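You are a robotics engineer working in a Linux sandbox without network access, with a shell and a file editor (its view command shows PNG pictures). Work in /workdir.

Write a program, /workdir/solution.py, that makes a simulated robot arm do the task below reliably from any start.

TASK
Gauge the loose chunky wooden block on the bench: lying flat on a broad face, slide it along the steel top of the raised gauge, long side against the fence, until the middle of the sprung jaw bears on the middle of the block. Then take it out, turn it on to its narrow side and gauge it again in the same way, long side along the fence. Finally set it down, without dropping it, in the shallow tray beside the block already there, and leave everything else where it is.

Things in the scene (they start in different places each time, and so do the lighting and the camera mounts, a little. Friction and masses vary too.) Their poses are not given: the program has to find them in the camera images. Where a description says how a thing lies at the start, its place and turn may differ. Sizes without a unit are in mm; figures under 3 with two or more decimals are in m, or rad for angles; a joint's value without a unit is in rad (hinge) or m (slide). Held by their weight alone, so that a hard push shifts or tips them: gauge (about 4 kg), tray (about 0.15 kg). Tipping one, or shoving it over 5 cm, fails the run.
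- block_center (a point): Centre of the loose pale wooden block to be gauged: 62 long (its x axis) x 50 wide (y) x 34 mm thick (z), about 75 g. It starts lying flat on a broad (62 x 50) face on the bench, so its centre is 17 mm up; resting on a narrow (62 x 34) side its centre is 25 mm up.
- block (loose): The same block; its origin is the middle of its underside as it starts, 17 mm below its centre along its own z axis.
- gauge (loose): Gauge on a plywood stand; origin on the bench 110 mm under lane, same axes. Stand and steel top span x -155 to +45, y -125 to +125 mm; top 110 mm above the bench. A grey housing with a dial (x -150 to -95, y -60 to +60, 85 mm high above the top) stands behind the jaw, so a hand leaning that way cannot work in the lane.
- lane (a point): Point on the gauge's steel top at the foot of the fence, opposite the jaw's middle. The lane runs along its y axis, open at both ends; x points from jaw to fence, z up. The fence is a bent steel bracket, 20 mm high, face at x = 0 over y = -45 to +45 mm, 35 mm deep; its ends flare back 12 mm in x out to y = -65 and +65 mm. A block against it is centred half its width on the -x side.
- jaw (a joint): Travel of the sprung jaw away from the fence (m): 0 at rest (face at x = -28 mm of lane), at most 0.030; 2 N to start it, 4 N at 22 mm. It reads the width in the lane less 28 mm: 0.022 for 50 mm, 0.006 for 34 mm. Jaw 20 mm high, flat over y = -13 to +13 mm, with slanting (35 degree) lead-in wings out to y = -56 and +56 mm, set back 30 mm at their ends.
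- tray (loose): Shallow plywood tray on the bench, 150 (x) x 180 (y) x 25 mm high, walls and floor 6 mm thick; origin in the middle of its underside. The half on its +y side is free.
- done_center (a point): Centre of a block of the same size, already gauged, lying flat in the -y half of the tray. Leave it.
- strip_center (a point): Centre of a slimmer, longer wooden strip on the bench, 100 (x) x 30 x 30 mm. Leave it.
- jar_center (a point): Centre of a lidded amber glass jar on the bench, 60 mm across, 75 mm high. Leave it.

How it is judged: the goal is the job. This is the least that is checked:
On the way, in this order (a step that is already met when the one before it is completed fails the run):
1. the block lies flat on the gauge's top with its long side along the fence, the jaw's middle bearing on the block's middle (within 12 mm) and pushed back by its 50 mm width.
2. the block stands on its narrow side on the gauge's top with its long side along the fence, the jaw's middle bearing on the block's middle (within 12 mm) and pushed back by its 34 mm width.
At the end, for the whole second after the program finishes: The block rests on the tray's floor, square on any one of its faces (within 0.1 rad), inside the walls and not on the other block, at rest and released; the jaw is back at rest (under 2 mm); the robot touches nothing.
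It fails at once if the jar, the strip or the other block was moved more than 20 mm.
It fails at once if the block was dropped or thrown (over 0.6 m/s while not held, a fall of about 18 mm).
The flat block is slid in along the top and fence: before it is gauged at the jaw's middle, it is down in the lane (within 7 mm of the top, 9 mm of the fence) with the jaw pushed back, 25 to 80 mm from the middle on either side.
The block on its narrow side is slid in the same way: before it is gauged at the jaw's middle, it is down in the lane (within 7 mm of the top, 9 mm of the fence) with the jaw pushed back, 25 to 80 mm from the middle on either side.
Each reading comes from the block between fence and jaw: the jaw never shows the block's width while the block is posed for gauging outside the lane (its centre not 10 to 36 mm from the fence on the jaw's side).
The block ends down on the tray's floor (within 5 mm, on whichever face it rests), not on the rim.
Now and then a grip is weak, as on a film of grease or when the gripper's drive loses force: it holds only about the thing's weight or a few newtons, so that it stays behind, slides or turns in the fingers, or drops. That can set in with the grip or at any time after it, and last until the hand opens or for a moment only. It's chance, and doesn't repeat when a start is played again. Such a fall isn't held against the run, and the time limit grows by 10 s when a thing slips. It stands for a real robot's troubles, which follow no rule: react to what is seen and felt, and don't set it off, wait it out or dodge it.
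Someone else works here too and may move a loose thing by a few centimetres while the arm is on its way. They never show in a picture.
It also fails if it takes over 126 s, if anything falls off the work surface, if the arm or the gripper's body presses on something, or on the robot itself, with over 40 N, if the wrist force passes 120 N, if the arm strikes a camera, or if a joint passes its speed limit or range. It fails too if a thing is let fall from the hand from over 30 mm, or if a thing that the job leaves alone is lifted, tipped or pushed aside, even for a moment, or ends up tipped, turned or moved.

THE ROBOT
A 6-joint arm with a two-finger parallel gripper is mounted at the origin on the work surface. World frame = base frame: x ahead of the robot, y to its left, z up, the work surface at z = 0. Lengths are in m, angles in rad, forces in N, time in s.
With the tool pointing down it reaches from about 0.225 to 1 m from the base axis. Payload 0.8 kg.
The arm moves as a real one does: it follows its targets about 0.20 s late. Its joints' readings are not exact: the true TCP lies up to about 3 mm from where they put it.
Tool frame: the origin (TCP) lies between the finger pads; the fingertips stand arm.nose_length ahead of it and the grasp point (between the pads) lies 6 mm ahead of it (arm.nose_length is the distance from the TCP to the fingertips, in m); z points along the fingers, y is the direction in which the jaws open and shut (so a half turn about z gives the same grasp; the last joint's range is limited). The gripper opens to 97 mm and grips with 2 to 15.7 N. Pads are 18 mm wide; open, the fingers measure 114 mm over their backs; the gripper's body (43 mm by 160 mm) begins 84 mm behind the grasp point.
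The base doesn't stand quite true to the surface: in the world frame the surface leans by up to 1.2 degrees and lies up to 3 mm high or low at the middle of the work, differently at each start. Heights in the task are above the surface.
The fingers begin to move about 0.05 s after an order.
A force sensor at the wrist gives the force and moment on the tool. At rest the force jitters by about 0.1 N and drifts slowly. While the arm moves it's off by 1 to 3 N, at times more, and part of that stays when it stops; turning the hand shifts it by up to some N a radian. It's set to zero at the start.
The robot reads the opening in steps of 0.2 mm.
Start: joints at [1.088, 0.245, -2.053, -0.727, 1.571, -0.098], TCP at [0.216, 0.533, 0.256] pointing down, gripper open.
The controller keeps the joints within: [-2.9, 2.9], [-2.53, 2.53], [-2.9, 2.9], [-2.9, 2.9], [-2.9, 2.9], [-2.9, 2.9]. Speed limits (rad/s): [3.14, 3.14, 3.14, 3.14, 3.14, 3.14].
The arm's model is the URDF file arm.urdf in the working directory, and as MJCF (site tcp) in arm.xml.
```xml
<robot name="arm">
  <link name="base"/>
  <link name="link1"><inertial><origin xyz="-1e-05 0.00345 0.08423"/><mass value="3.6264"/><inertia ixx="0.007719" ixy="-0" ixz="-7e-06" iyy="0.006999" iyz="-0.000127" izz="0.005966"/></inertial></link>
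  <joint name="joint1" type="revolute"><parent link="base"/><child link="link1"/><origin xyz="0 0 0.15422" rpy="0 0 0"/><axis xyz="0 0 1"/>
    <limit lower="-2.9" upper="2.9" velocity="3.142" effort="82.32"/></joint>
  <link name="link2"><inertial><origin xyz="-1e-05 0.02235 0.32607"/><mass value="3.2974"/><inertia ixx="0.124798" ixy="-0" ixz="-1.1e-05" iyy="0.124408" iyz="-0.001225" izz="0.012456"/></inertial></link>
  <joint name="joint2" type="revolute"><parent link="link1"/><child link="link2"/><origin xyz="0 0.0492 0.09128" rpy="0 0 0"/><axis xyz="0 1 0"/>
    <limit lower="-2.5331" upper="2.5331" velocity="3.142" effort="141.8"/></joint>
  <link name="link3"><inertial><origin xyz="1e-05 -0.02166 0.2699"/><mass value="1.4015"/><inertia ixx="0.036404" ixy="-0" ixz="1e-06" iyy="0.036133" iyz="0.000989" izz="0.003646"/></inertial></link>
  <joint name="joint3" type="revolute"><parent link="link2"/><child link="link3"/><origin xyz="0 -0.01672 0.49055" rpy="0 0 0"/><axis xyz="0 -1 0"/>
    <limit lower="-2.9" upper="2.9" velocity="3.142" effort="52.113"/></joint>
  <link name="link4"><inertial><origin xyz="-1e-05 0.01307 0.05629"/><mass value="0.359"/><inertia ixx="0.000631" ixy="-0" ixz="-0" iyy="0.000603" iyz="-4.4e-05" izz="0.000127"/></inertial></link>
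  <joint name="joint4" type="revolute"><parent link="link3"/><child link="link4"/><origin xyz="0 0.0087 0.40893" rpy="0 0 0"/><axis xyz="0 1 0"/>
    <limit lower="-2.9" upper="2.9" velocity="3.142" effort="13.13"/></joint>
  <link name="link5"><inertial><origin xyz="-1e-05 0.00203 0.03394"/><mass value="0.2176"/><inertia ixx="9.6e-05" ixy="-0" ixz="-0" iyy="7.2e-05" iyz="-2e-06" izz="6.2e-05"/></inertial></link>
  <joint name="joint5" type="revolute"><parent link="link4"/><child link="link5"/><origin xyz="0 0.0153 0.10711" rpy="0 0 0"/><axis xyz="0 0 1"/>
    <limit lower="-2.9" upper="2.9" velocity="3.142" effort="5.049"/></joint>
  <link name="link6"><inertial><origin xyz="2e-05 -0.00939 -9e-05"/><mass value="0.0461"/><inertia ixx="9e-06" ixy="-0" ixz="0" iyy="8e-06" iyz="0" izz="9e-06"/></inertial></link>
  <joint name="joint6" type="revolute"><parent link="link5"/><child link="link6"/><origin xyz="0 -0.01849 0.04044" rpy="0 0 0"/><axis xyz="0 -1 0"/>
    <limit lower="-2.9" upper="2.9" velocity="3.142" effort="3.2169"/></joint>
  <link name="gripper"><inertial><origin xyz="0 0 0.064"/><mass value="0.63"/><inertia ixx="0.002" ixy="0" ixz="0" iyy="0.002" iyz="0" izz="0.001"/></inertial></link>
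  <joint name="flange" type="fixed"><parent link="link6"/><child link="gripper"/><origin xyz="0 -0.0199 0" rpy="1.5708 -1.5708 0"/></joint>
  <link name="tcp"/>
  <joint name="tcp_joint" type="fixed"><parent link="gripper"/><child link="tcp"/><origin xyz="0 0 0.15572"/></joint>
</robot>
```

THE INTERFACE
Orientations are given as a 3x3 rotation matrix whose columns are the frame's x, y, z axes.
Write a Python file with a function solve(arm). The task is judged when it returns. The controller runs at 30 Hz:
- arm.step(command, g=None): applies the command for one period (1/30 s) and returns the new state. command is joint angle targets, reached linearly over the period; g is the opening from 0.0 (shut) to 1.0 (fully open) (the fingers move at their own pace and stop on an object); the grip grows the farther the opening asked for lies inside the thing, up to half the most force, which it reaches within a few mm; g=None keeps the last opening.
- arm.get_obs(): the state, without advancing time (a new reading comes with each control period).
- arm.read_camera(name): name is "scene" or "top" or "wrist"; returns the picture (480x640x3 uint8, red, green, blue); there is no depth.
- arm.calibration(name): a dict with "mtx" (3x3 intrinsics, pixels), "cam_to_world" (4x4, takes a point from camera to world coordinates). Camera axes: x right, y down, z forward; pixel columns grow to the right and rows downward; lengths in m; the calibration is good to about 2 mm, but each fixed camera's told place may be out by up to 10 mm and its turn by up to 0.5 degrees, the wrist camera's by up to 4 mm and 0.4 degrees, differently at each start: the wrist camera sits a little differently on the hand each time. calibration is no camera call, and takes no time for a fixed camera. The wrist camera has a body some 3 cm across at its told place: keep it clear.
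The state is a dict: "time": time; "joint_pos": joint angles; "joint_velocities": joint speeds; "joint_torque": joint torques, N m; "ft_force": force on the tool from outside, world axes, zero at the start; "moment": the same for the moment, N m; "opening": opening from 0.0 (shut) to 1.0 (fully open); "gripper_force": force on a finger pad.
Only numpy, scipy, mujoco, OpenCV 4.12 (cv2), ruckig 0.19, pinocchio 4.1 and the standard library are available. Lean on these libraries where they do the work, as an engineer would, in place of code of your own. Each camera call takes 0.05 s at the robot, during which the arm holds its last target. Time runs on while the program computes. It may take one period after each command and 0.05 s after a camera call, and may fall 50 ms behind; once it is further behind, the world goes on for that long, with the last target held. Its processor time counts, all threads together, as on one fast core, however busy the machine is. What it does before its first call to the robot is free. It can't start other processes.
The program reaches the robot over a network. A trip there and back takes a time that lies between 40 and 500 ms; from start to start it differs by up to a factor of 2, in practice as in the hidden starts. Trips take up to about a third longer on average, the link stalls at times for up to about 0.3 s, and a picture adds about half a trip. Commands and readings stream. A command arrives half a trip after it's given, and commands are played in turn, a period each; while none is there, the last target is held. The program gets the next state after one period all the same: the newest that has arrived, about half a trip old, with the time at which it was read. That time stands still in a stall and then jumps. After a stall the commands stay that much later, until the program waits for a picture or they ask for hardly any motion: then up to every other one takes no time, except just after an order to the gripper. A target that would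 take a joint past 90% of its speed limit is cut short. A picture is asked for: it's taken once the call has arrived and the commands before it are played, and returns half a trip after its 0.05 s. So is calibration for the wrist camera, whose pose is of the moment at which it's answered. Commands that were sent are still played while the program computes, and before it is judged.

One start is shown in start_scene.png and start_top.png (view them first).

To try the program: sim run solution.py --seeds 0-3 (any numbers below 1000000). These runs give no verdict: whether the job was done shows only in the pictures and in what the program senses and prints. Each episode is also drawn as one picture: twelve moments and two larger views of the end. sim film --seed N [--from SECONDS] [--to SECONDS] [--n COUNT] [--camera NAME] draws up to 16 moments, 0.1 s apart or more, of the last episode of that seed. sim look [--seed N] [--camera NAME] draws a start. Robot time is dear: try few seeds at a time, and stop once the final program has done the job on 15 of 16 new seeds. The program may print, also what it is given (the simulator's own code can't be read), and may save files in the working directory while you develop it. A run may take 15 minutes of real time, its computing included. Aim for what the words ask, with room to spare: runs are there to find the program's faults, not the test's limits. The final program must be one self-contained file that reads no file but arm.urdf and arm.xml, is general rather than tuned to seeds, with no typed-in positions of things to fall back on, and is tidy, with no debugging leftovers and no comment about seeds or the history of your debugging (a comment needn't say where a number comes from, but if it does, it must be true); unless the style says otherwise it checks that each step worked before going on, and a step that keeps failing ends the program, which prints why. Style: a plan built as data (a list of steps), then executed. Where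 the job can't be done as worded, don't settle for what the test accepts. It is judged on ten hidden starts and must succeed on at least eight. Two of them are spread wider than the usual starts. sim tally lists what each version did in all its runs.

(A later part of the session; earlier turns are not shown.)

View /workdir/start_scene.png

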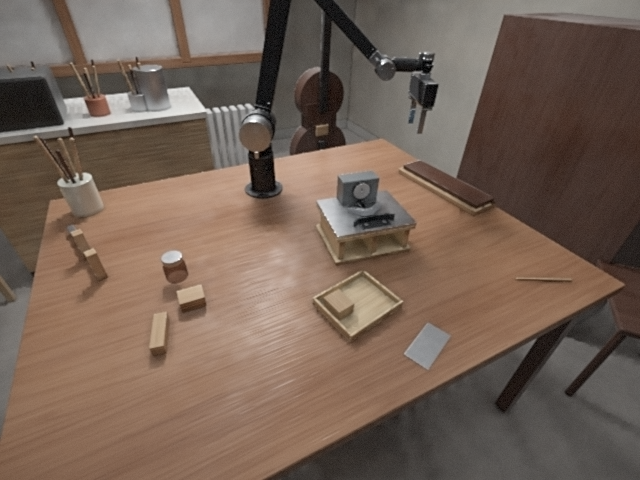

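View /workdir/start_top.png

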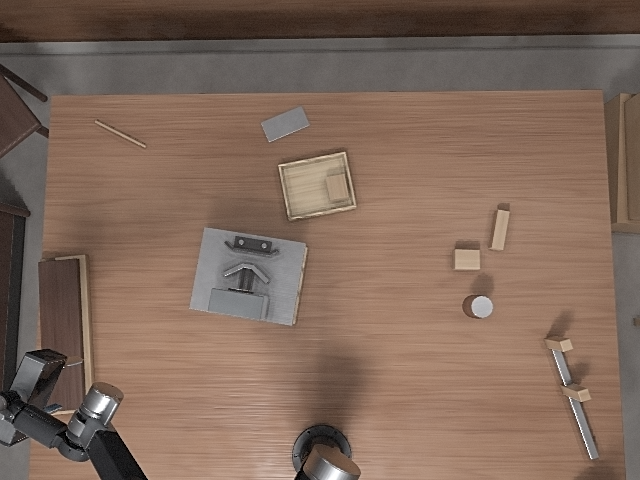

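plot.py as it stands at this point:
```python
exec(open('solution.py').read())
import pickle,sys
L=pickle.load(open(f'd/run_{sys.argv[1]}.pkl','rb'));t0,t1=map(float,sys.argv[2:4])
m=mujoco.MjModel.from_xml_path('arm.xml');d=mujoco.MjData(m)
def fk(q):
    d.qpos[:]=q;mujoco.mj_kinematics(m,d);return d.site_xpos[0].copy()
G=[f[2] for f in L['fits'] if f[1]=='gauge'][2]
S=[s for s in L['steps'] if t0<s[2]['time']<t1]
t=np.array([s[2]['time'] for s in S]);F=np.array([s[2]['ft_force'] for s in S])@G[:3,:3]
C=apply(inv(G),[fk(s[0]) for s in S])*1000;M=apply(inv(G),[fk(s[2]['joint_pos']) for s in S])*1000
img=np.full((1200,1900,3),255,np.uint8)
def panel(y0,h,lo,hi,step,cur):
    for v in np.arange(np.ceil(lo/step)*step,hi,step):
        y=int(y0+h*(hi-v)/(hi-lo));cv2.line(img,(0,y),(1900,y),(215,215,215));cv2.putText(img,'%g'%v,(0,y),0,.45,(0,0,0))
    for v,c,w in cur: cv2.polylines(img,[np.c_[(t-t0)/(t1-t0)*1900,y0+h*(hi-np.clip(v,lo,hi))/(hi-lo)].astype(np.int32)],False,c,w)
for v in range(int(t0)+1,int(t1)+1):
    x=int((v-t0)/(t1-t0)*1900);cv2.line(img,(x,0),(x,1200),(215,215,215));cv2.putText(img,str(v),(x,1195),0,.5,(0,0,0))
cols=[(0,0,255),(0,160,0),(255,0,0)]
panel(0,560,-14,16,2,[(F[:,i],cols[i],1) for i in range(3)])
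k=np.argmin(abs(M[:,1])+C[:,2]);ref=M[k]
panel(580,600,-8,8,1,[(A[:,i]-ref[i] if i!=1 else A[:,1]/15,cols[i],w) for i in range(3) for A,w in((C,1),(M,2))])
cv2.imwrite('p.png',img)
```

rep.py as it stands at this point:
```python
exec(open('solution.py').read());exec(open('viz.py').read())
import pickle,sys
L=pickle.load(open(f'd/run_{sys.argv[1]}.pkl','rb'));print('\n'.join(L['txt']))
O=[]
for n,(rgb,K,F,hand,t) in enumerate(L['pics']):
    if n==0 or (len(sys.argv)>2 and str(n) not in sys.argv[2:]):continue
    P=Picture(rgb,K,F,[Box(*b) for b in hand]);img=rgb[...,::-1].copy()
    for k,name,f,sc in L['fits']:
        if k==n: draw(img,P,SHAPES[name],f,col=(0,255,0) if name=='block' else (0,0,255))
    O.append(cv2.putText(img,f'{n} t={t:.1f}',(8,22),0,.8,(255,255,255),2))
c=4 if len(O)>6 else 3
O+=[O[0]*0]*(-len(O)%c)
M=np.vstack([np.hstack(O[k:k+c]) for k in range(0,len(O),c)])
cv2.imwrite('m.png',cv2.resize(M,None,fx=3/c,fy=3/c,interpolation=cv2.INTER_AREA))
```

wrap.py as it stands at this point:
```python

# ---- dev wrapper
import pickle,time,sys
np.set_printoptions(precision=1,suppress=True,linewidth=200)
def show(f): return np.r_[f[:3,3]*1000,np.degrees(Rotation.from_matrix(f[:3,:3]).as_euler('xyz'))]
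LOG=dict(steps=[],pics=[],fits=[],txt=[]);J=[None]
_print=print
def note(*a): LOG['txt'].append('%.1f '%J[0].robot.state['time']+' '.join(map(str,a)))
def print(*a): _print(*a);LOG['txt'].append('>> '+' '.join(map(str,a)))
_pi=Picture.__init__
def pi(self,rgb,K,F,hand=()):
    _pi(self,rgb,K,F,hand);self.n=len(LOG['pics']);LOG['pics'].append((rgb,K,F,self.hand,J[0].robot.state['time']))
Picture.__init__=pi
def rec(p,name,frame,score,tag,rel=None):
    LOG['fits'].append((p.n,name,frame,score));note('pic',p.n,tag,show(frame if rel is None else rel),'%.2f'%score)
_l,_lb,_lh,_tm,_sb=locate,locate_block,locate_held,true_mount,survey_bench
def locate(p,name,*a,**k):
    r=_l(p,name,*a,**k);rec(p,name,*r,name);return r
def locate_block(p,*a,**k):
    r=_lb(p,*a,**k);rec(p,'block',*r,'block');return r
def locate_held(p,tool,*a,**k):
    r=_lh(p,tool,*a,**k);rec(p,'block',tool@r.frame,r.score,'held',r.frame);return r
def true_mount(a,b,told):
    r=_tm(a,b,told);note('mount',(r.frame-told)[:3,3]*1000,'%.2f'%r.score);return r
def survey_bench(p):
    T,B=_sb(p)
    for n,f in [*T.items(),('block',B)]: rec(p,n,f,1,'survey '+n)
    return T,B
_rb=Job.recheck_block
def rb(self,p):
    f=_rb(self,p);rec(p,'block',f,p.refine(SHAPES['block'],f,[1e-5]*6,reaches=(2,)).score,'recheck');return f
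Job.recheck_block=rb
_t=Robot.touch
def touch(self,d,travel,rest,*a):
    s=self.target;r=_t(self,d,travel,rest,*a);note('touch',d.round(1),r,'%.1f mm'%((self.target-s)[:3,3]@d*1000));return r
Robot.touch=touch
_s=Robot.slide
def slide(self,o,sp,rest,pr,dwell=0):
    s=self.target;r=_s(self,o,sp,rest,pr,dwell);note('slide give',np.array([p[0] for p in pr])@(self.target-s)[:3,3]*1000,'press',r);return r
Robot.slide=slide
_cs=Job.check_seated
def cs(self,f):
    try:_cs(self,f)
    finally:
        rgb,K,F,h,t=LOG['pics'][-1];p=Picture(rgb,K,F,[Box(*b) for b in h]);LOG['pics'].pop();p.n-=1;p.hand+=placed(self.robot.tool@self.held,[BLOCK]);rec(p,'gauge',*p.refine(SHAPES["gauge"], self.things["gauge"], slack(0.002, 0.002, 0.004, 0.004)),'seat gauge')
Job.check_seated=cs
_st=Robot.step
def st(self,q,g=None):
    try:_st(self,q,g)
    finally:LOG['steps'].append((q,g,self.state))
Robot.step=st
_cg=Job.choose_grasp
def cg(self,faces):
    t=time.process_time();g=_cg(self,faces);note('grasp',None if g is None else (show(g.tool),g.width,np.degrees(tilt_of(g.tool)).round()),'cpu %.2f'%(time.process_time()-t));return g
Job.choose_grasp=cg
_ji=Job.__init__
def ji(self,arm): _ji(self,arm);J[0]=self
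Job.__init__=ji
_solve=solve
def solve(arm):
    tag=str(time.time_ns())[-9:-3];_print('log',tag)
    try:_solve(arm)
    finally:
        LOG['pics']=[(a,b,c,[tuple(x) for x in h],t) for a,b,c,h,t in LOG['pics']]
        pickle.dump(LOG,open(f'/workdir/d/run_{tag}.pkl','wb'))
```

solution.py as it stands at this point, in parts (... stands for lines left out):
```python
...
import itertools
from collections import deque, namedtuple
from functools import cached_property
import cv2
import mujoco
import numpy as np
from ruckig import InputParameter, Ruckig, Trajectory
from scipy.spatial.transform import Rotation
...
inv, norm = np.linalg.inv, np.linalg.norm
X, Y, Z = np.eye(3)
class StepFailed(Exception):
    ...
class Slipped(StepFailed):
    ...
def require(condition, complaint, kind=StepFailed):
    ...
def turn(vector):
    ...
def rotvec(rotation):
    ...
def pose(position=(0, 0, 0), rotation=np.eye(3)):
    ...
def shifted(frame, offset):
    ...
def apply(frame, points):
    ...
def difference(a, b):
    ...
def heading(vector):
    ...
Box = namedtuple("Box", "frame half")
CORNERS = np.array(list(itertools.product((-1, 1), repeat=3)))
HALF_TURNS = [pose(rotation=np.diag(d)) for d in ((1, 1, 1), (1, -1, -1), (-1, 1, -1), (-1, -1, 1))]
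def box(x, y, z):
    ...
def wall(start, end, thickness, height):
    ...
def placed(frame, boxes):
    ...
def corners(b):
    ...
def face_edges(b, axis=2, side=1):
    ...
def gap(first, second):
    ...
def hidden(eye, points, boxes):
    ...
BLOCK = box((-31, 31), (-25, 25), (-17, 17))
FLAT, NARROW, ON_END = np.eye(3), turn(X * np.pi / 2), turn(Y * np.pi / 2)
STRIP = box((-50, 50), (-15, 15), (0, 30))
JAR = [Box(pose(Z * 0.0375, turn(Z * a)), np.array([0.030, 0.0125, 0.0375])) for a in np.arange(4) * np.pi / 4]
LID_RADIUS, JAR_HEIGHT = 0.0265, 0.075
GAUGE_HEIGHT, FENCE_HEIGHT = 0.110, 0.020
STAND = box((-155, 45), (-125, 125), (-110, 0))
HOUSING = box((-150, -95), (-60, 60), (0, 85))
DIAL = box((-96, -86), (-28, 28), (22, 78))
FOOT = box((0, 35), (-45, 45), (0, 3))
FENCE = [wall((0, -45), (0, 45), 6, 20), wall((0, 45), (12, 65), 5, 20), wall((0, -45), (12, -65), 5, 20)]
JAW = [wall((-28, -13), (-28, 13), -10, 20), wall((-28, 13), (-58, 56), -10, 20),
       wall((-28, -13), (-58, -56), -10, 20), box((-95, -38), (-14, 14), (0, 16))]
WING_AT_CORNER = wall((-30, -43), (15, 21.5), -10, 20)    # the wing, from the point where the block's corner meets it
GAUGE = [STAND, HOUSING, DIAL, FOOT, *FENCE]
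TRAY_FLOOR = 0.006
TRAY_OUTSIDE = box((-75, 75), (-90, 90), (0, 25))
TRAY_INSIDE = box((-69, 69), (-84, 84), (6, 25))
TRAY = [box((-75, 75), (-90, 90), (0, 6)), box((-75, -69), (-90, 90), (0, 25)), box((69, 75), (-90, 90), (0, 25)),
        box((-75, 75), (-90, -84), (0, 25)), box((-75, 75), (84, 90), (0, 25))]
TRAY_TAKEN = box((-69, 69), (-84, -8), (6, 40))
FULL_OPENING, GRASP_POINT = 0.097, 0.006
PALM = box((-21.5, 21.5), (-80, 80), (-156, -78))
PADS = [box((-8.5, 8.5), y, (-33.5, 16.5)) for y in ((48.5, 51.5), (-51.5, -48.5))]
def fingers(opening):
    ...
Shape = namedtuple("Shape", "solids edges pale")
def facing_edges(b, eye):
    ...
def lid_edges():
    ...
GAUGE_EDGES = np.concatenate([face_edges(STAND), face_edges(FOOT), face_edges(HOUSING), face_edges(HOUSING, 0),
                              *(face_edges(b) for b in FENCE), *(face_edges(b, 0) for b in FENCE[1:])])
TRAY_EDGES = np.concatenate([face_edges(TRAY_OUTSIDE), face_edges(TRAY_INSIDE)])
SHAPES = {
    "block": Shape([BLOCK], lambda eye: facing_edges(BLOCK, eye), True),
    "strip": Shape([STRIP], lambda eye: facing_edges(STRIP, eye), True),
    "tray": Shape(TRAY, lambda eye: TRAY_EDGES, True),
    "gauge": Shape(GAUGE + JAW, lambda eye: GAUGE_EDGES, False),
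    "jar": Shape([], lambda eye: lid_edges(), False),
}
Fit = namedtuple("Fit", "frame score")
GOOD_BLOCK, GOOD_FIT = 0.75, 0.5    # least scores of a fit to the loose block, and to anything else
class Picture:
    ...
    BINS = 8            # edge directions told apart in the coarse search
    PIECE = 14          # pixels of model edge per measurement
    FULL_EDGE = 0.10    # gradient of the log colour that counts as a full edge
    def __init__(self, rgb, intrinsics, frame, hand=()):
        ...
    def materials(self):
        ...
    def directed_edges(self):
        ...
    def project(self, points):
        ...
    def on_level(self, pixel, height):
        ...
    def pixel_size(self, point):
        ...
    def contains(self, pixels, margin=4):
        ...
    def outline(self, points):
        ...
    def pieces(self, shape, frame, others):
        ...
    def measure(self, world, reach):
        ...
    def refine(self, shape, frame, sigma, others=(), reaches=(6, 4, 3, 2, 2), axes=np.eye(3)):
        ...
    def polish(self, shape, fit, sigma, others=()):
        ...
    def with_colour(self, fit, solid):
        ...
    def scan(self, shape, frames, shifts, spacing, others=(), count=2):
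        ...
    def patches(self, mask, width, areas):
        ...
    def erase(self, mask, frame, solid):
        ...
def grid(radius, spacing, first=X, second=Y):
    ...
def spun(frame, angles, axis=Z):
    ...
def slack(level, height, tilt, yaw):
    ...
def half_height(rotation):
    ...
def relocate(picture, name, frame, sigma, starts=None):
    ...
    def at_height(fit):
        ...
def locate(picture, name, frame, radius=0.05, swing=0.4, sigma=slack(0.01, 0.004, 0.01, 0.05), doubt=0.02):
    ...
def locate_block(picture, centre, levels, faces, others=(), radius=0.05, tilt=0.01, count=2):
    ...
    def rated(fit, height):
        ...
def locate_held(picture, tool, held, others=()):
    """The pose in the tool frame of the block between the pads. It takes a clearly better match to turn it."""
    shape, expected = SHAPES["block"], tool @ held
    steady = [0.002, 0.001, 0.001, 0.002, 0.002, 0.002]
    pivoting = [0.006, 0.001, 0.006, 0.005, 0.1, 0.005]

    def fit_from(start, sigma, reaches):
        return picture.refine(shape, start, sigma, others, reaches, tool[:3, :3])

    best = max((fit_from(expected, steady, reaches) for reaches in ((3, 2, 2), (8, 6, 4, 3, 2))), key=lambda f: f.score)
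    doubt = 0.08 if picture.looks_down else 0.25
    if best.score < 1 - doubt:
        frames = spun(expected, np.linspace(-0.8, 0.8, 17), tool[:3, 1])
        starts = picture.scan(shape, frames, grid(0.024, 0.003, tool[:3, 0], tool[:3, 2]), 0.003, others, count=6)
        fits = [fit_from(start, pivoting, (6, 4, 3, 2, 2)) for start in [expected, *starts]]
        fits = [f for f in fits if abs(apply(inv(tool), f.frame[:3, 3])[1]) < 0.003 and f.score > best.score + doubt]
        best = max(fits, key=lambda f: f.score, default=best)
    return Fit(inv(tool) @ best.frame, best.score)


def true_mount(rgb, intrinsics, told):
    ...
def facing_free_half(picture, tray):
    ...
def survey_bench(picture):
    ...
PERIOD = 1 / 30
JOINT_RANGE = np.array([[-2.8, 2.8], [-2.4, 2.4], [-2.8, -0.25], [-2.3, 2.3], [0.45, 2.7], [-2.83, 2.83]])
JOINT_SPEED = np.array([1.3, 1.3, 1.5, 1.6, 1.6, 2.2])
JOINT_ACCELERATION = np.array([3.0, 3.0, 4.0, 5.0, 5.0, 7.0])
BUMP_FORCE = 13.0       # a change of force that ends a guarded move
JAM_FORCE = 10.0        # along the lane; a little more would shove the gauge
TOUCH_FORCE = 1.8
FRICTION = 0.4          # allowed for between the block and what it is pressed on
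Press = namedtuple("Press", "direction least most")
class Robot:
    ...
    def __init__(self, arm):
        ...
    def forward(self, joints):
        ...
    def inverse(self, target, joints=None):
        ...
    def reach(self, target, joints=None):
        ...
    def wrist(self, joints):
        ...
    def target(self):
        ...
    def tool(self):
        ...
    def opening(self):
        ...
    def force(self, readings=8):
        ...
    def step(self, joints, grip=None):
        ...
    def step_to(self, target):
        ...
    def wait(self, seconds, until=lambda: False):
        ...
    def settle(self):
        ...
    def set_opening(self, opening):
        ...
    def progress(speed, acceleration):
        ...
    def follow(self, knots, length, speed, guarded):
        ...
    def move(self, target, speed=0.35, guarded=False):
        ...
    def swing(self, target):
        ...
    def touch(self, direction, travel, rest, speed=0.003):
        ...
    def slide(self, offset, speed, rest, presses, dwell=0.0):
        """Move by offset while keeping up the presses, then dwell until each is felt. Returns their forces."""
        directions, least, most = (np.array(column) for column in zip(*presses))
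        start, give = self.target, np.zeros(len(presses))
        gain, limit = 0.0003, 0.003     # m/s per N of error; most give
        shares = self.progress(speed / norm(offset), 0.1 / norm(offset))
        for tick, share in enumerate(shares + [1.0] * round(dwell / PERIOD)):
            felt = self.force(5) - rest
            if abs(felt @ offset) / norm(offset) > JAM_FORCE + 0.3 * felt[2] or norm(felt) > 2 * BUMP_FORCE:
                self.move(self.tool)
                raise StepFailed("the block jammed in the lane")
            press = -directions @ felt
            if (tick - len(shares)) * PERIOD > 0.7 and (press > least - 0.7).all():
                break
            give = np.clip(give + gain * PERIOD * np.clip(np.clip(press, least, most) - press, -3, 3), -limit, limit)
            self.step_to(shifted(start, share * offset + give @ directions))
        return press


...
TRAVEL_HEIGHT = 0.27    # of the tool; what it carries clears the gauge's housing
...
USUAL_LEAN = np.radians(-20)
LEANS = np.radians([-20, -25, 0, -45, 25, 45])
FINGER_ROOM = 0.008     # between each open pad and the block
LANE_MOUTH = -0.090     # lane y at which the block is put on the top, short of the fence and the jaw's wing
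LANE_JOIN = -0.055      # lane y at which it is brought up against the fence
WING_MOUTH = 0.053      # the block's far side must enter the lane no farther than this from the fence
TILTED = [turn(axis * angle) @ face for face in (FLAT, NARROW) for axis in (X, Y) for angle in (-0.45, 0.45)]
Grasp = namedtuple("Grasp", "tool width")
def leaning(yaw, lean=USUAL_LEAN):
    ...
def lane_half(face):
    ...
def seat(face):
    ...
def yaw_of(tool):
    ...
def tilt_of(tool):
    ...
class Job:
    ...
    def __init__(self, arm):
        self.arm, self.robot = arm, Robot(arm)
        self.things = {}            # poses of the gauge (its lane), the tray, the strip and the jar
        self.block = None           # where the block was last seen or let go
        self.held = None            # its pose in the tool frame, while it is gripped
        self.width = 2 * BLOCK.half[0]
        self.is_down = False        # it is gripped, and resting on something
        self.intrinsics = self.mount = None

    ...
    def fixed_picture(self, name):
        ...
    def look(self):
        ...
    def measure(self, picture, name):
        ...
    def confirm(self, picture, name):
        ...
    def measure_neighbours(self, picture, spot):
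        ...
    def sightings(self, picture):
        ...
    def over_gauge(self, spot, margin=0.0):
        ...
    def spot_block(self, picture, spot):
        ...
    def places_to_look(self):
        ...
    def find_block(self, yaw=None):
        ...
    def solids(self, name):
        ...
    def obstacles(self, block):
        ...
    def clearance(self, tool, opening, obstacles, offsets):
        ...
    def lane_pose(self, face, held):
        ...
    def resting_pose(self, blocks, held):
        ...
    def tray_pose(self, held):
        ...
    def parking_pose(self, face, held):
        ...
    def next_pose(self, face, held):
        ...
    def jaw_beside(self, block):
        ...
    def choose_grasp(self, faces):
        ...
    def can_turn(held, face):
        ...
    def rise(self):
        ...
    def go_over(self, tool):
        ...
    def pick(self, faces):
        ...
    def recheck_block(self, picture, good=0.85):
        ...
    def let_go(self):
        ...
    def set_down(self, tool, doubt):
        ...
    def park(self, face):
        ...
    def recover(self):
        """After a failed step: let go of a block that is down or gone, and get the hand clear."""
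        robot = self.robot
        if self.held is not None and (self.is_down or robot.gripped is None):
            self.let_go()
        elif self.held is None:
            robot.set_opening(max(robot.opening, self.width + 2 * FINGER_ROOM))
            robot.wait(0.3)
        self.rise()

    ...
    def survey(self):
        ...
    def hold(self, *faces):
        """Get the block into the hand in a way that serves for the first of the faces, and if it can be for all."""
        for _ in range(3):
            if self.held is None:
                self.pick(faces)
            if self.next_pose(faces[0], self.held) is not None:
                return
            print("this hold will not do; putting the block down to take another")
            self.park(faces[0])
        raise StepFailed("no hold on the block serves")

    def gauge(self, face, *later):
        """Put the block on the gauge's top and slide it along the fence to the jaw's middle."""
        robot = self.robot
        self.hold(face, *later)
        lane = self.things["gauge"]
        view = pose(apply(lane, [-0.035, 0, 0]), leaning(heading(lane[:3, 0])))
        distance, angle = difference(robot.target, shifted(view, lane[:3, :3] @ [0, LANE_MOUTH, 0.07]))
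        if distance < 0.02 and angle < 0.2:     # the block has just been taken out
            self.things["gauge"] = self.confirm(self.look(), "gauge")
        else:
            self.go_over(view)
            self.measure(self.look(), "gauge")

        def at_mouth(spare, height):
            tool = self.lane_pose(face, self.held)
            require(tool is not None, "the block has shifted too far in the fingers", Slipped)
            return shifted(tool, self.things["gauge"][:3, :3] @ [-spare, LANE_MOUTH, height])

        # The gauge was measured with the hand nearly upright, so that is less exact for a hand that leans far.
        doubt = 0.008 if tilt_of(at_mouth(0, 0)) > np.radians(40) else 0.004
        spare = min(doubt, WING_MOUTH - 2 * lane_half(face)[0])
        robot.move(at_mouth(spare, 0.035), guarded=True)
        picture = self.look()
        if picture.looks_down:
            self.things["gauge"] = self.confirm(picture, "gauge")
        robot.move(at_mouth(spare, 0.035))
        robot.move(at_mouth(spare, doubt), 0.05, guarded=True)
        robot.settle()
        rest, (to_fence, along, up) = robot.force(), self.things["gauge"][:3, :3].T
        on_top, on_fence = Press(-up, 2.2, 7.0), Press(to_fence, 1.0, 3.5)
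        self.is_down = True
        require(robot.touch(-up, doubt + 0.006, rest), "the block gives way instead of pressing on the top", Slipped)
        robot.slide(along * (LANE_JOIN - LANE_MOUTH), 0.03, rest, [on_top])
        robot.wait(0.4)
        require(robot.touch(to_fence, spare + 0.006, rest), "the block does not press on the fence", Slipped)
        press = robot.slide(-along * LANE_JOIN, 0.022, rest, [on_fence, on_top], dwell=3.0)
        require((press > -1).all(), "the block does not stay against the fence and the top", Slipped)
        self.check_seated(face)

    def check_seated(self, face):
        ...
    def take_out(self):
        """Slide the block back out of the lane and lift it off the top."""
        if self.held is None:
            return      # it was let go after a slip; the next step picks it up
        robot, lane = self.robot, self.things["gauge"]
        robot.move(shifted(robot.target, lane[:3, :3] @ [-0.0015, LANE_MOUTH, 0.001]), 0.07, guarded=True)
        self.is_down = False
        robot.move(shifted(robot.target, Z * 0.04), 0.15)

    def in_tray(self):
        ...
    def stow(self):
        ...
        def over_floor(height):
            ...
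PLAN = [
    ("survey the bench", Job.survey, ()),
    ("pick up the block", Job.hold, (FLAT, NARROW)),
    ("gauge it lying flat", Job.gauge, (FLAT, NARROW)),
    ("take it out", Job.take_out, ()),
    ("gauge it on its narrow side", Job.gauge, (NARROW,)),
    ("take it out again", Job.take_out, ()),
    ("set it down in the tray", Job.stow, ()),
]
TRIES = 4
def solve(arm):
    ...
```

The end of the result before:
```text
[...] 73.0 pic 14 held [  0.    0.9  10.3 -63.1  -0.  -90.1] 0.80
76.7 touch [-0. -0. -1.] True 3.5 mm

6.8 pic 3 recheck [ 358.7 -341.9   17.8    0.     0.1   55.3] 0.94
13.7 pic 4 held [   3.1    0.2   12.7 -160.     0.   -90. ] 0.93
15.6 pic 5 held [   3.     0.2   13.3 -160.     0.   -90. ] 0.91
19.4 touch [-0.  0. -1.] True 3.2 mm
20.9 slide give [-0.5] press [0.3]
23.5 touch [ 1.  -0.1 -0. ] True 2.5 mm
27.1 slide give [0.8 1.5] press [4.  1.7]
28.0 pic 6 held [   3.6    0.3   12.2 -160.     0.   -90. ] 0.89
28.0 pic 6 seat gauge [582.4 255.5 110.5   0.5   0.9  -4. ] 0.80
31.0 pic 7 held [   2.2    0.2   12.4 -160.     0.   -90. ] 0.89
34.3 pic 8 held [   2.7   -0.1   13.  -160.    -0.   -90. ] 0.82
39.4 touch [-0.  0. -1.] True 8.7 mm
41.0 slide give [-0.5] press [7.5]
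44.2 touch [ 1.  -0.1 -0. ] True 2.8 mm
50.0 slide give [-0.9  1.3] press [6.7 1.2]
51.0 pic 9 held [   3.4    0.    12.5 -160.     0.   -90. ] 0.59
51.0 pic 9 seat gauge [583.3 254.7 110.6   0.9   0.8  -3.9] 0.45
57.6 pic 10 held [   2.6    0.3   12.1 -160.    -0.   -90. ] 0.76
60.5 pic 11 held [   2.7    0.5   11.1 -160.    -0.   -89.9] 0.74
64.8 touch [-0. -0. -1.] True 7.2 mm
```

```bash
cd /workdir; sed -i 's/^def rb(self,p):/def rb(self,p,*a):/; s/f=_rb(self,p)/f=_rb(self,p,*a)/' wrap.py; python plot.py 975785 38 54; cp p.png p0.png; python plot.py 861268 39 55; python -c "
import cv2,numpy as np
cv2.imwrite('p.png',np.vstack([cv2.resize(cv2.imread(f),(1900,1000),interpolation=cv2.INTER_AREA) for f in ('p0.png','p.png')]))"; python rep.py 861268 9 10 11 12 13 14| tail -24
```

View /workdir/p.png

View /workdir/m.png

```text
42.5 slide give [-0.8] press [8.1]
45.7 touch [ 1.  -0.1 -0. ] True 2.2 mm
51.6 slide give [-1.   1.7] press [7.  0.8]
52.7 pic 9 held [   2.5   -0.    12.5 -160.    -0.   -89.9] 0.71
>> gauged across 34 mm, seen [-3.3  0.1  3.3] mm and 0.019 rad from its seat
52.7 pic 9 seat gauge [681.8 228.4 113.4   1.3  -0.2  -6.8] 0.43
>>  52.7 s  gauge it on its narrow side: done
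>>  54.0 s  take it out again: the hand met something in its way
>>  57.5 s  take it out again: done
59.2 pic 10 gauge [684.  226.7 110.2   1.7   0.1  -6.7] 0.77
59.2 pic 10 block [666.3 221.9 138.7  90.1   0.1  83.6] 1.27
59.2 grasp (array([658.8, 222.8, 149.3, 179.9, -19.9,  -6.4]), np.float64(0.062), np.float64(20.0)) cpu 0.02
61.4 pic 11 gauge [684.2 230.2 110.2   0.6  -0.1  -6.9] 0.72
61.4 pic 11 block [666.1 225.1 137.7  90.1   0.   83.4] 1.30
61.4 grasp (array([658.6, 226. , 148.3, 180. , -19.9,  -6.6]), np.float64(0.062), np.float64(20.0)) cpu 0.02
63.9 pic 12 recheck [664.8 223.8 135.4  90.1   0.1  83.5] 0.99
70.0 pic 13 held [  3.6   0.7  12.6 -70.   -0.  -90. ] 0.86
70.0 pic 13 tray [712.  -63.5  -4.9   0.5  -0.2 -13.7] 0.90
70.0 pic 13 block [ 682.9 -105.1   15.9   -0.1    0.   161.6] 0.99
70.0 pic 13 block [710.3  -6.5  19.6   0.    0.  166.6] 0.63
73.0 pic 14 held [  0.    0.9  10.3 -63.1  -0.  -90.1] 0.80
>> the block has moved 4 mm and turned 0.12 rad in the fingers
73.0 pic 14 tray [710.9 -62.8  -5.5   0.5  -0.2 -13.6] 0.82
76.7 touch [-0. -0. -1.] True 3.5 mm
```

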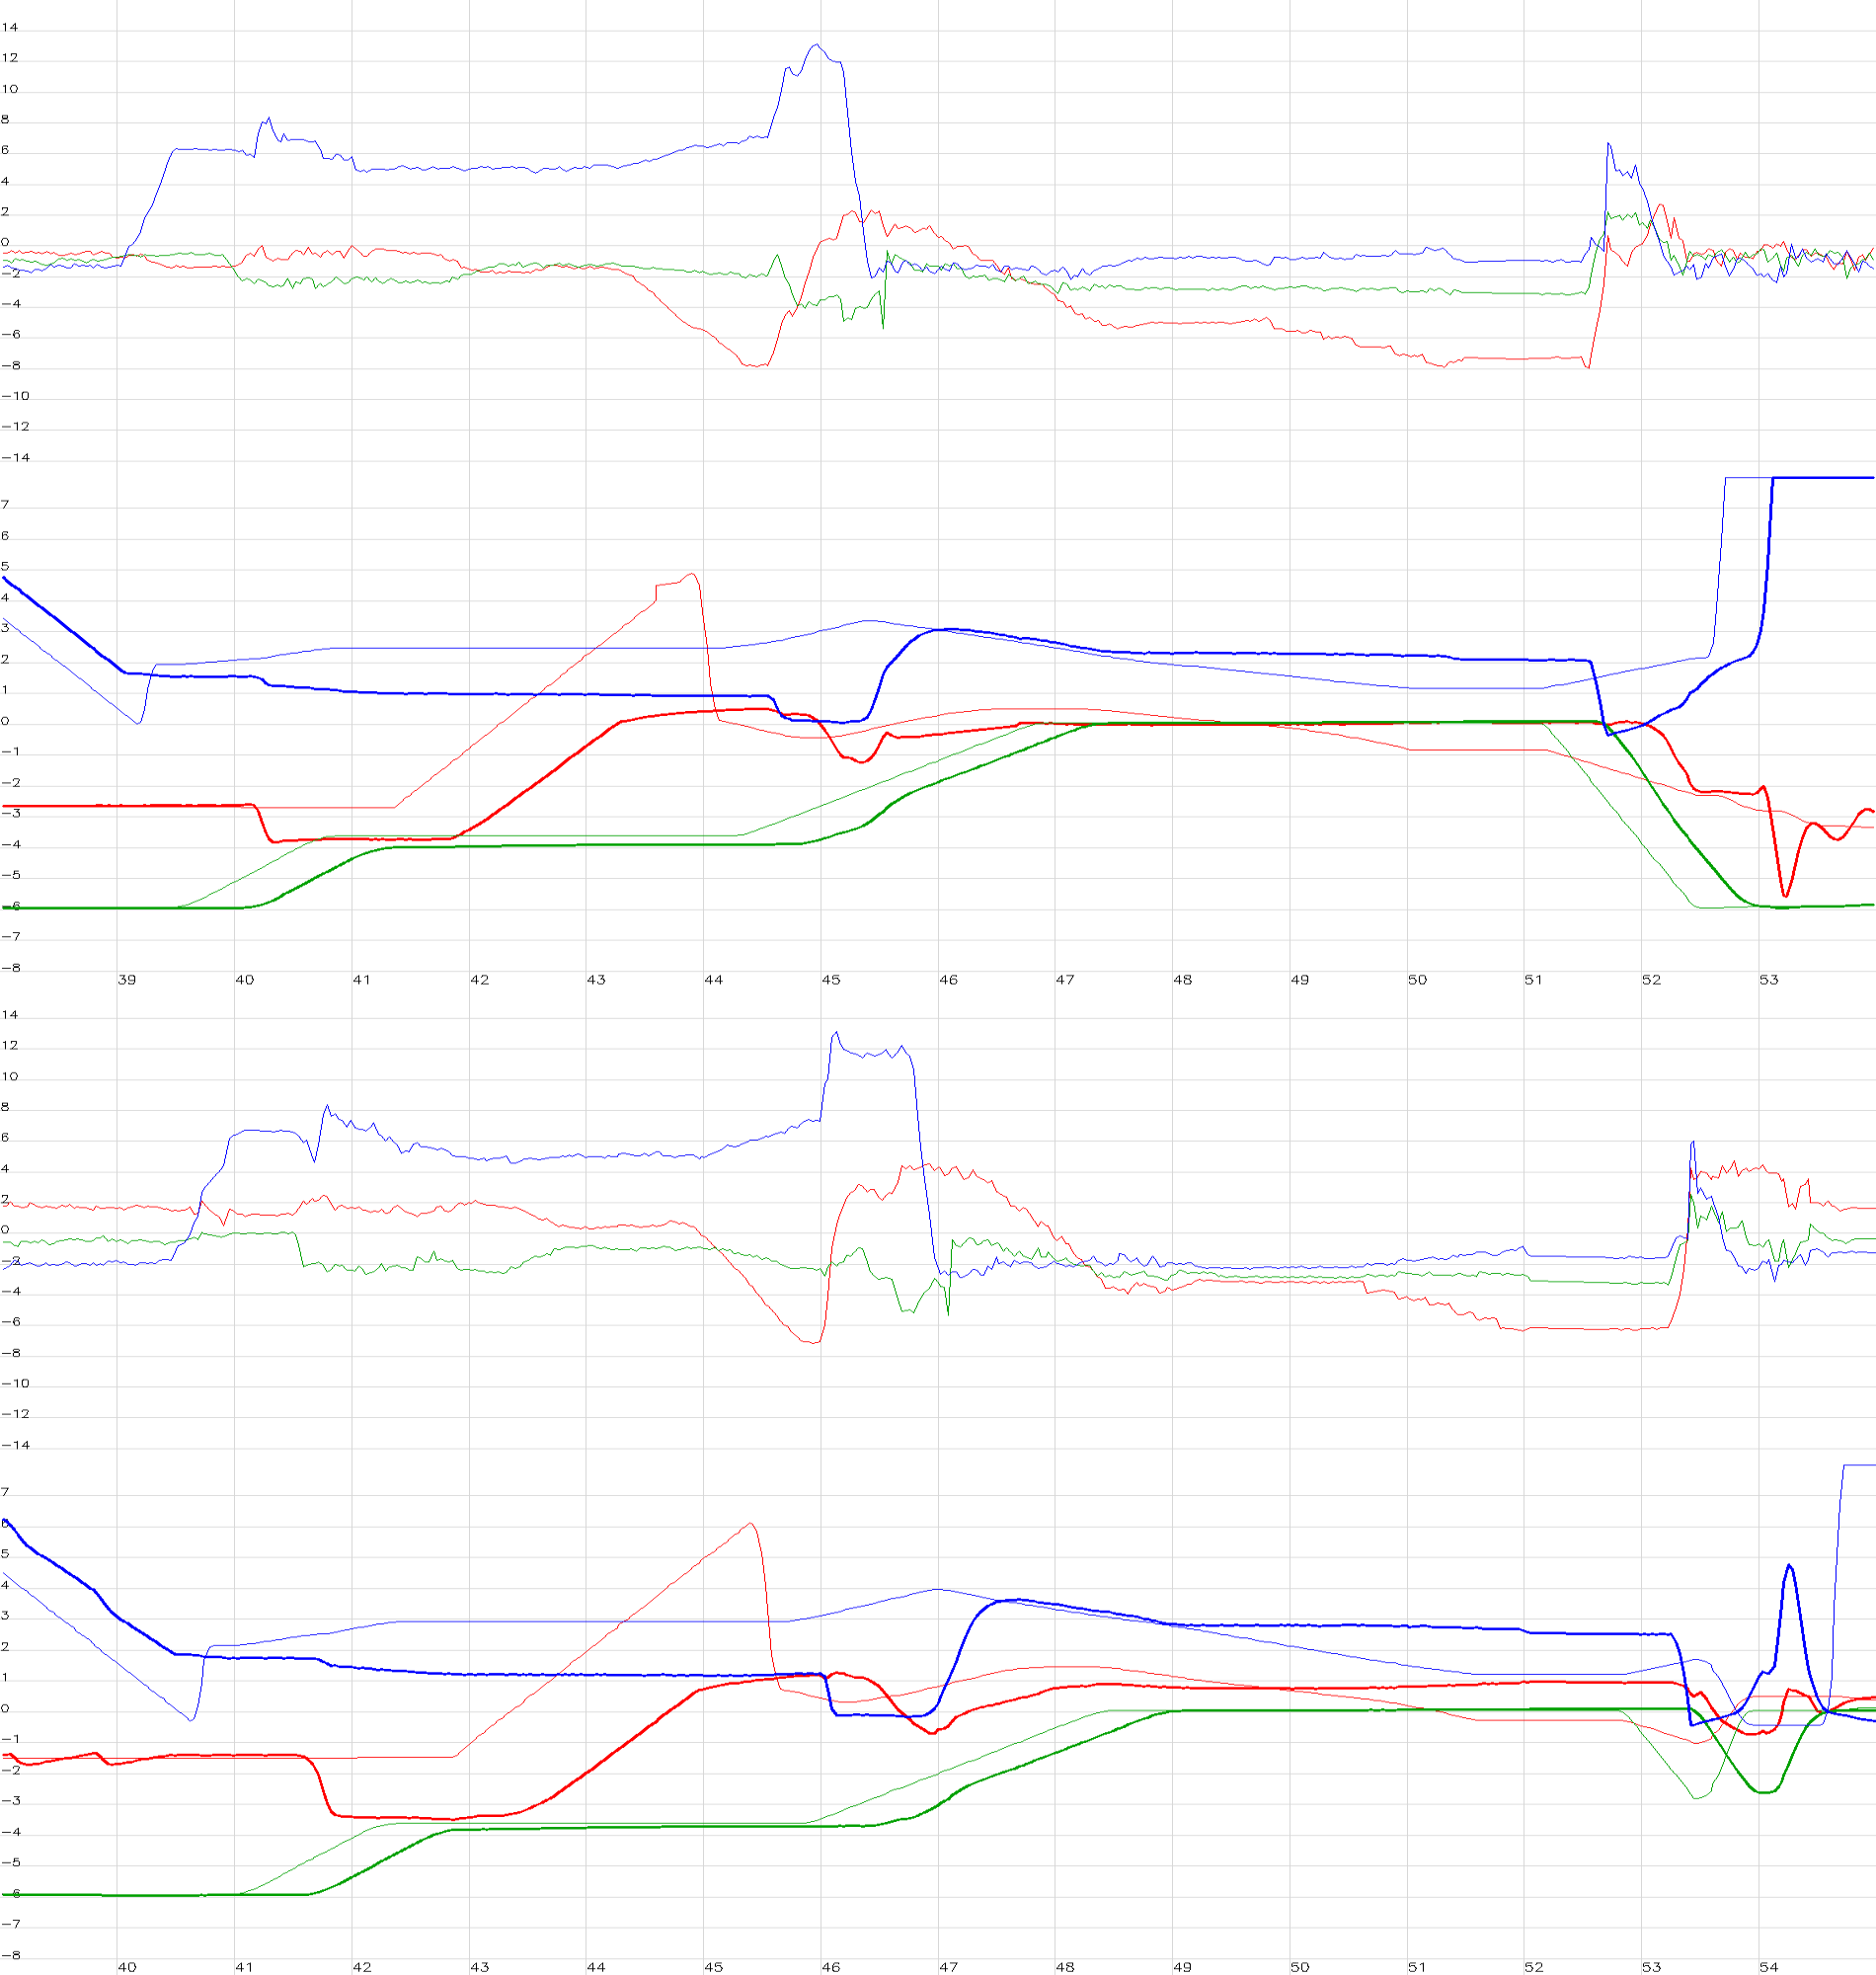

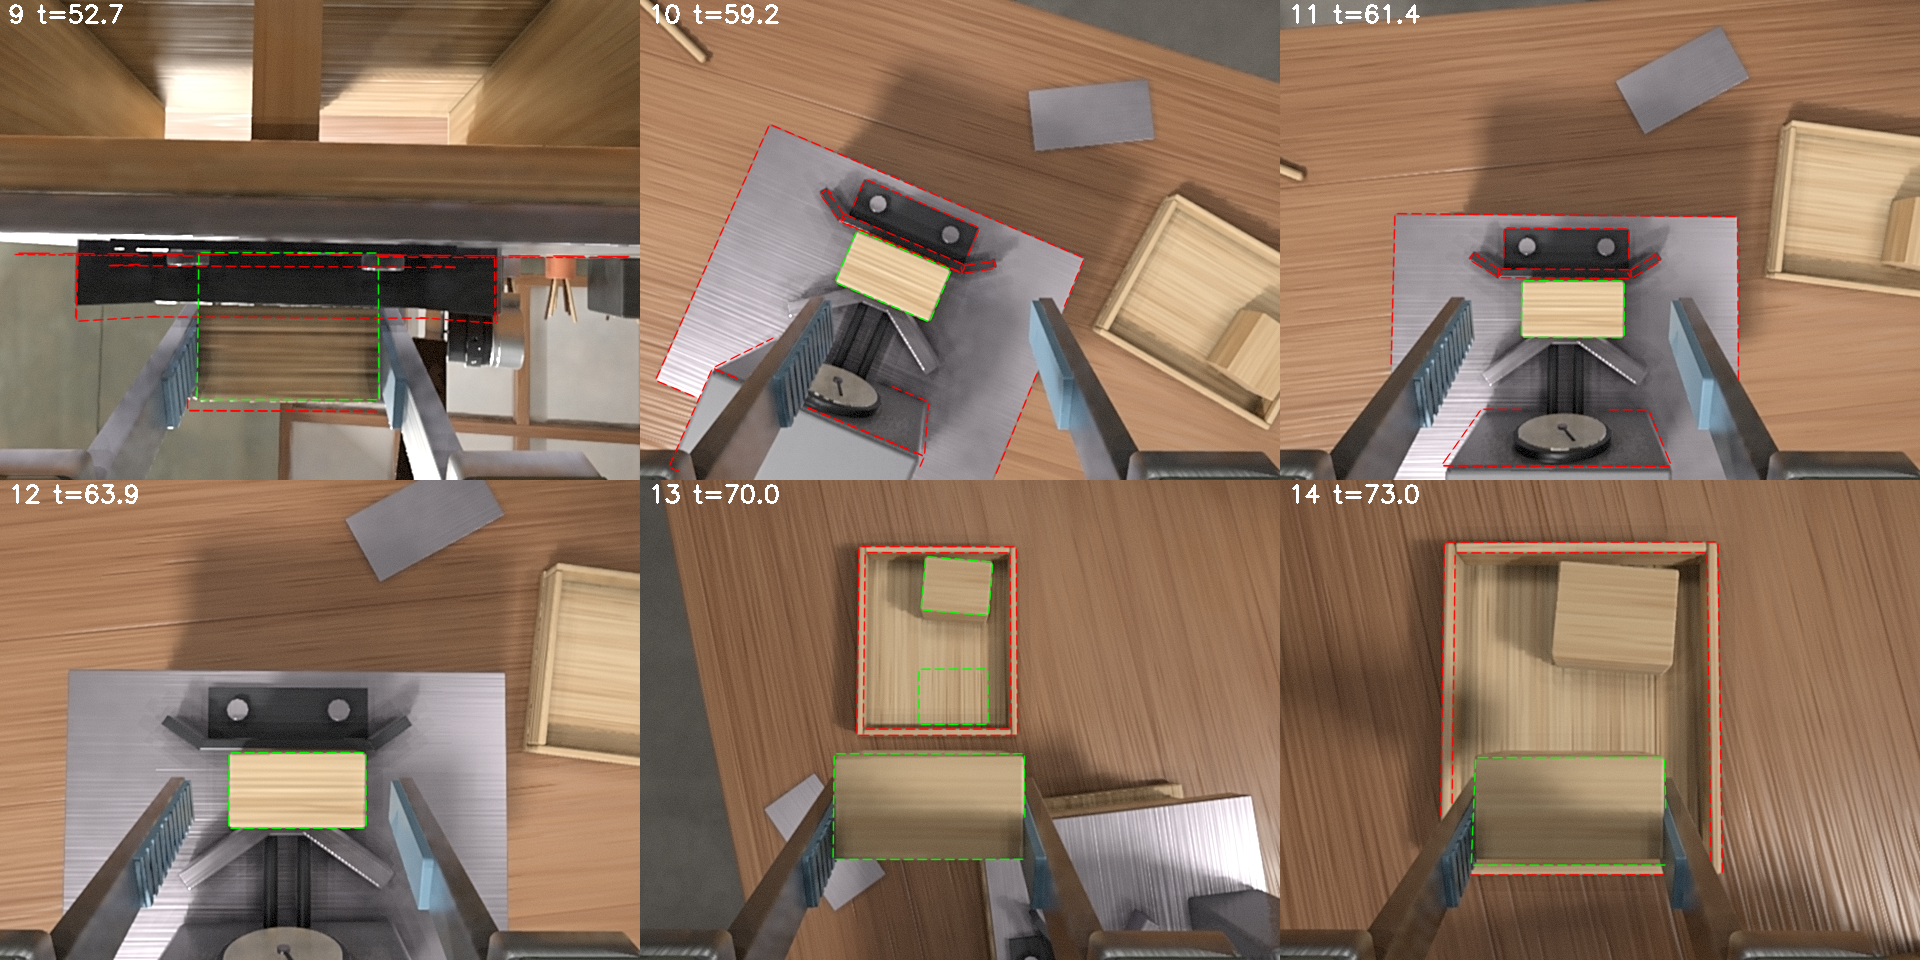

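```bash
cd /workdir; python - <<'E'
exec(open('ed.py').read())
rep("on_top, on_fence = Press(-up, 2.2, 7.0), Press(to_fence, 1.0, 3.5)","on_top, on_fence = Press(-up, 3.5, 12.0), Press(to_fence, 1.0, 5.0)")
rep("gain, limit = 0.0003, 0.003 ","gain, limit = 0.0004, 0.004 ")
rep("""        rest, (to_fence, along, up) = robot.force(), self.things["gauge"][:3, :3].T
""","""        self.rest = rest = robot.force()
        to_fence, along, up = self.things["gauge"][:3, :3].T
""")
rep("        self.intrinsics = self.mount = None\n","        self.rest = None            # the wrist's force reading just before the block went down in the lane\n        self.intrinsics = self.mount = None\n")
rep("""        robot.move(shifted(robot.target, lane[:3, :3] @ [-0.0015, LANE_MOUTH, 0.001]), 0.07, guarded=True)
""","""        robot.slide(lane[:3, :3] @ [-0.002, LANE_MOUTH, 0.002], 0.05, self.rest, [Press(-lane[:3, 2], 0.0, 5.0)])
""")
rep("""        if self.held is None:
            self.find_block()
            if self.in_tray():""","""        if self.held is None and norm((self.block - self.things["tray"])[:2, 3]) < 0.1:
            self.find_block()
            if self.in_tray():""")
rep("doubt = 0.08 if picture","doubt = 0.1 if picture")
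save()
w=open('wrap.py').read()
i=w.index('_cs=Job');j=w.index('_st=Robot.step')
w=w[:i]+'''_rl=relocate
def relocate(p,name,*a):
    r=_rl(p,name,*a)
    if sys._getframe(1).f_code.co_name=='check_seated': rec(p,name,*r,'seat gauge')
    return r
'''+w[j:]
open('wrap.py','w').write(w)
E
cat > go.sh <<'E'
#!/bin/bash
cat solution.py wrap.py $2 > dev.py; sim run dev.py --seeds $1 | tee out.txt | grep -v "done$\|drawn\|printed:"
E
chmod +x go.sh; ./go.sh 7-10; for t in $(grep "log " out.txt | awk '{print $2}'); do echo; python rep.py $t | grep "touch\|slide\|seat g\|recheck\|tray:" | cut -c1-90; done
```

```text
seed 7: ran (72.81 s, 1.57 s of it while the program computed)
  peaks (forces smoothed over 0.04 s; joint_speed as a share of its limit): {'wrist_N': 15.51, 'joint_speed': 0.46}
    log 795972
    gauged across 50 mm, seen [-0.1 -0.9 -0.4] mm and 0.003 rad from its seat
    gauged across 34 mm, seen [-5.2  0.9  2. ] mm and 0.018 rad from its seat
seed 8: ran (70.23 s, 1.8 s of it while the program computed)
  peaks (forces smoothed over 0.04 s; joint_speed as a share of its limit): {'wrist_N': 16.63, 'joint_speed': 0.7}; upsets: ['block was moved 16 mm at 5.8 s']
    log 831155
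    gauged across 50 mm, seen [ 0.1 -1.7  0.4] mm and 0.002 rad from its seat
    gauged across 34 mm, seen [-4.7  0.3  0.2] mm and 0.016 rad from its seat
    the block has moved 2 mm and turned 0.18 rad in the fingers
seed 9: ran (78.1 s, 1.82 s of it while the program computed)
  peaks (forces smoothed over 0.04 s; joint_speed as a share of its limit): {'wrist_N': 18.12, 'joint_speed': 0.7}; upsets: ['block was moved 22 mm at 6.3 s']
    log 832299
    gauged across 50 mm, seen [-0.2  1.9  4.6] mm and 0.007 rad from its seat
    gauged across 34 mm, seen [-1.1 -1.7  2.3] mm and 0.013 rad from its seat
seed 10: ran (69.32 s, 1.55 s of it while the program computed)
  peaks (forces smoothed over 0.04 s; joint_speed as a share of its limit): {'wrist_N': 15.19, 'joint_speed': 0.65}
    log 795076
    gauged across 50 mm, seen [ 0.1 -0.8  0.1] mm and 0.003 rad from its seat
    gauged across 34 mm, seen [-3.7  0.2  1.7] mm and 0.021 rad from its seat
4 run

7.2 pic 3 recheck [ 410.  -403.9    8.    -0.    -0.1   18.4] 0.96
19.2 touch [ 0.  0. -1.] True 1.3 mm
20.8 slide give [0.3] press [0.3]
23.2 touch [ 1.  -0.1  0. ] True 2.0 mm
27.1 slide give [0.5 2.2] press [0.8 6.2]
28.0 pic 6 seat gauge [522.  324.  115.2   1.1  -0.3  -8.1] 0.77
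30.6 slide give [-3.6] press [0.6]
40.4 touch [ 0.  0. -1.] True 8.4 mm
42.0 slide give [0.] press [9.]
46.4 touch [ 1.  -0.1  0. ] True 3.6 mm
51.9 slide give [1.3 3.2] press [5.7 2.8]
52.9 pic 9 seat gauge [522.8 323.5 113.7   0.7  -1.   -8.1] 0.77
55.4 slide give [-3.4] press [1.4]
68.4 touch [-0. -0. -1.] True 9.1 mm
71.2 pic 12 recheck [ 639.7 -105.4   16.     0.7   -0.8    7.8] 0.77
>>  71.2 s  set it down in the tray: done

6.8 pic 3 recheck [ 320.6 -371.8   16.5   -0.1    0.   127.4] 0.83
8.3 pic 4 recheck [ 320.3 -372.4   17.8   -0.3   -0.1  127.4] 0.93
20.0 touch [-0. -0. -1.] True 1.9 mm
21.6 slide give [0.] press [3.3]
23.6 touch [ 1.   0.1 -0. ] True 1.4 mm
27.2 slide give [0.2 0.6] press [5.1 9.7]
28.1 pic 7 seat gauge [638.3 239.6 106.6  -0.5   0.6   7.5] 0.73
30.6 slide give [-4.1] press [0.1]
39.8 touch [-0. -0. -1.] True 7.2 mm
41.5 slide give [0.] press [8.2]
44.8 touch [ 1.   0.1 -0. ] True 2.8 mm
50.7 slide give [0.9 3.2] press [5.5 1.4]
51.5 pic 10 seat gauge [639.1 239.3 105.2  -1.    1.5   7.7] 0.75
54.1 slide give [-3.3] press [0.5]
65.9 touch [-0. -0. -1.] True 4.7 mm
68.7 pic 13 recheck [610.  -42.4  20.    0.1   0.3 175.7] 0.89
>>  68.7 s  set it down in the tray: done

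7.4 pic 3 recheck [ 463.5 -440.8   16.1   -0.3   -0.2  -48.1] 0.89
12.4 pic 4 recheck [ 463.5 -441.    15.9   -0.5   -0.3  -48. ] 0.88
24.0 touch [ 0.  0. -1.] True 1.4 mm
25.6 slide give [0.] press [6.6]
28.5 touch [1.  0.1 0. ] True 2.0 mm
32.1 slide give [1.3 2.9] press [6.6 3.5]
33.1 pic 7 seat gauge [511.1 150.5 103.2  -0.3  -0.6   7.6] 0.71
35.6 slide give [-3.5] press [0.5]
45.6 touch [ 0.  0. -1.] True 8.2 mm
47.2 slide give [-0.] press [6.6]
51.7 touch [1.  0.1 0. ] True 4.8 mm
57.6 slide give [0.8 2.6] press [7.3 1.5]
58.5 pic 10 seat gauge [511.  153.9 106.   -0.8  -0.6   7.4] 0.60
61.0 slide give [-2.1] press [1.8]
73.7 touch [-0. -0. -1.] True 7.5 mm
76.6 pic 13 recheck [679.5  86.4  16.7  -0.5  -0.1  11.2] 0.94
>>  76.6 s  set it down in the tray: done

6.3 pic 3 recheck [ 518.4 -165.6   14.3   -0.     0.1   15.8] 0.96
18.0 touch [-0.  0. -1.] True 3.9 mm
19.6 slide give [-0.] press [4.5]
21.9 touch [ 1.  -0.2 -0. ] True 2.1 mm
25.5 slide give [0.4 1.8] press [5.2 7.5]
26.3 pic 6 seat gauge [563.7 152.8 110.4   0.6   0.9 -10.4] 0.79
28.9 slide give [-3.7] press [-0.1]
38.4 touch [-0.  0. -1.] True 8.7 mm
40.0 slide give [0.] press [8.5]
43.9 touch [ 1.  -0.2 -0. ] True 3.4 mm
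49.8 slide give [0.3 3.4] press [7.6 2.5]
50.6 pic 9 seat gauge [563.2 153.3 108.3   0.2   0.  -10.3] 0.79
53.1 slide give [-3.5] press [2.]
65.1 touch [-0. -0. -1.] True 6.8 mm
67.8 pic 12 recheck [698.4 -54.   16.9  -0.1  -0.1   9. ] 0.83
>>  67.8 s  set it down in the tray: done
```

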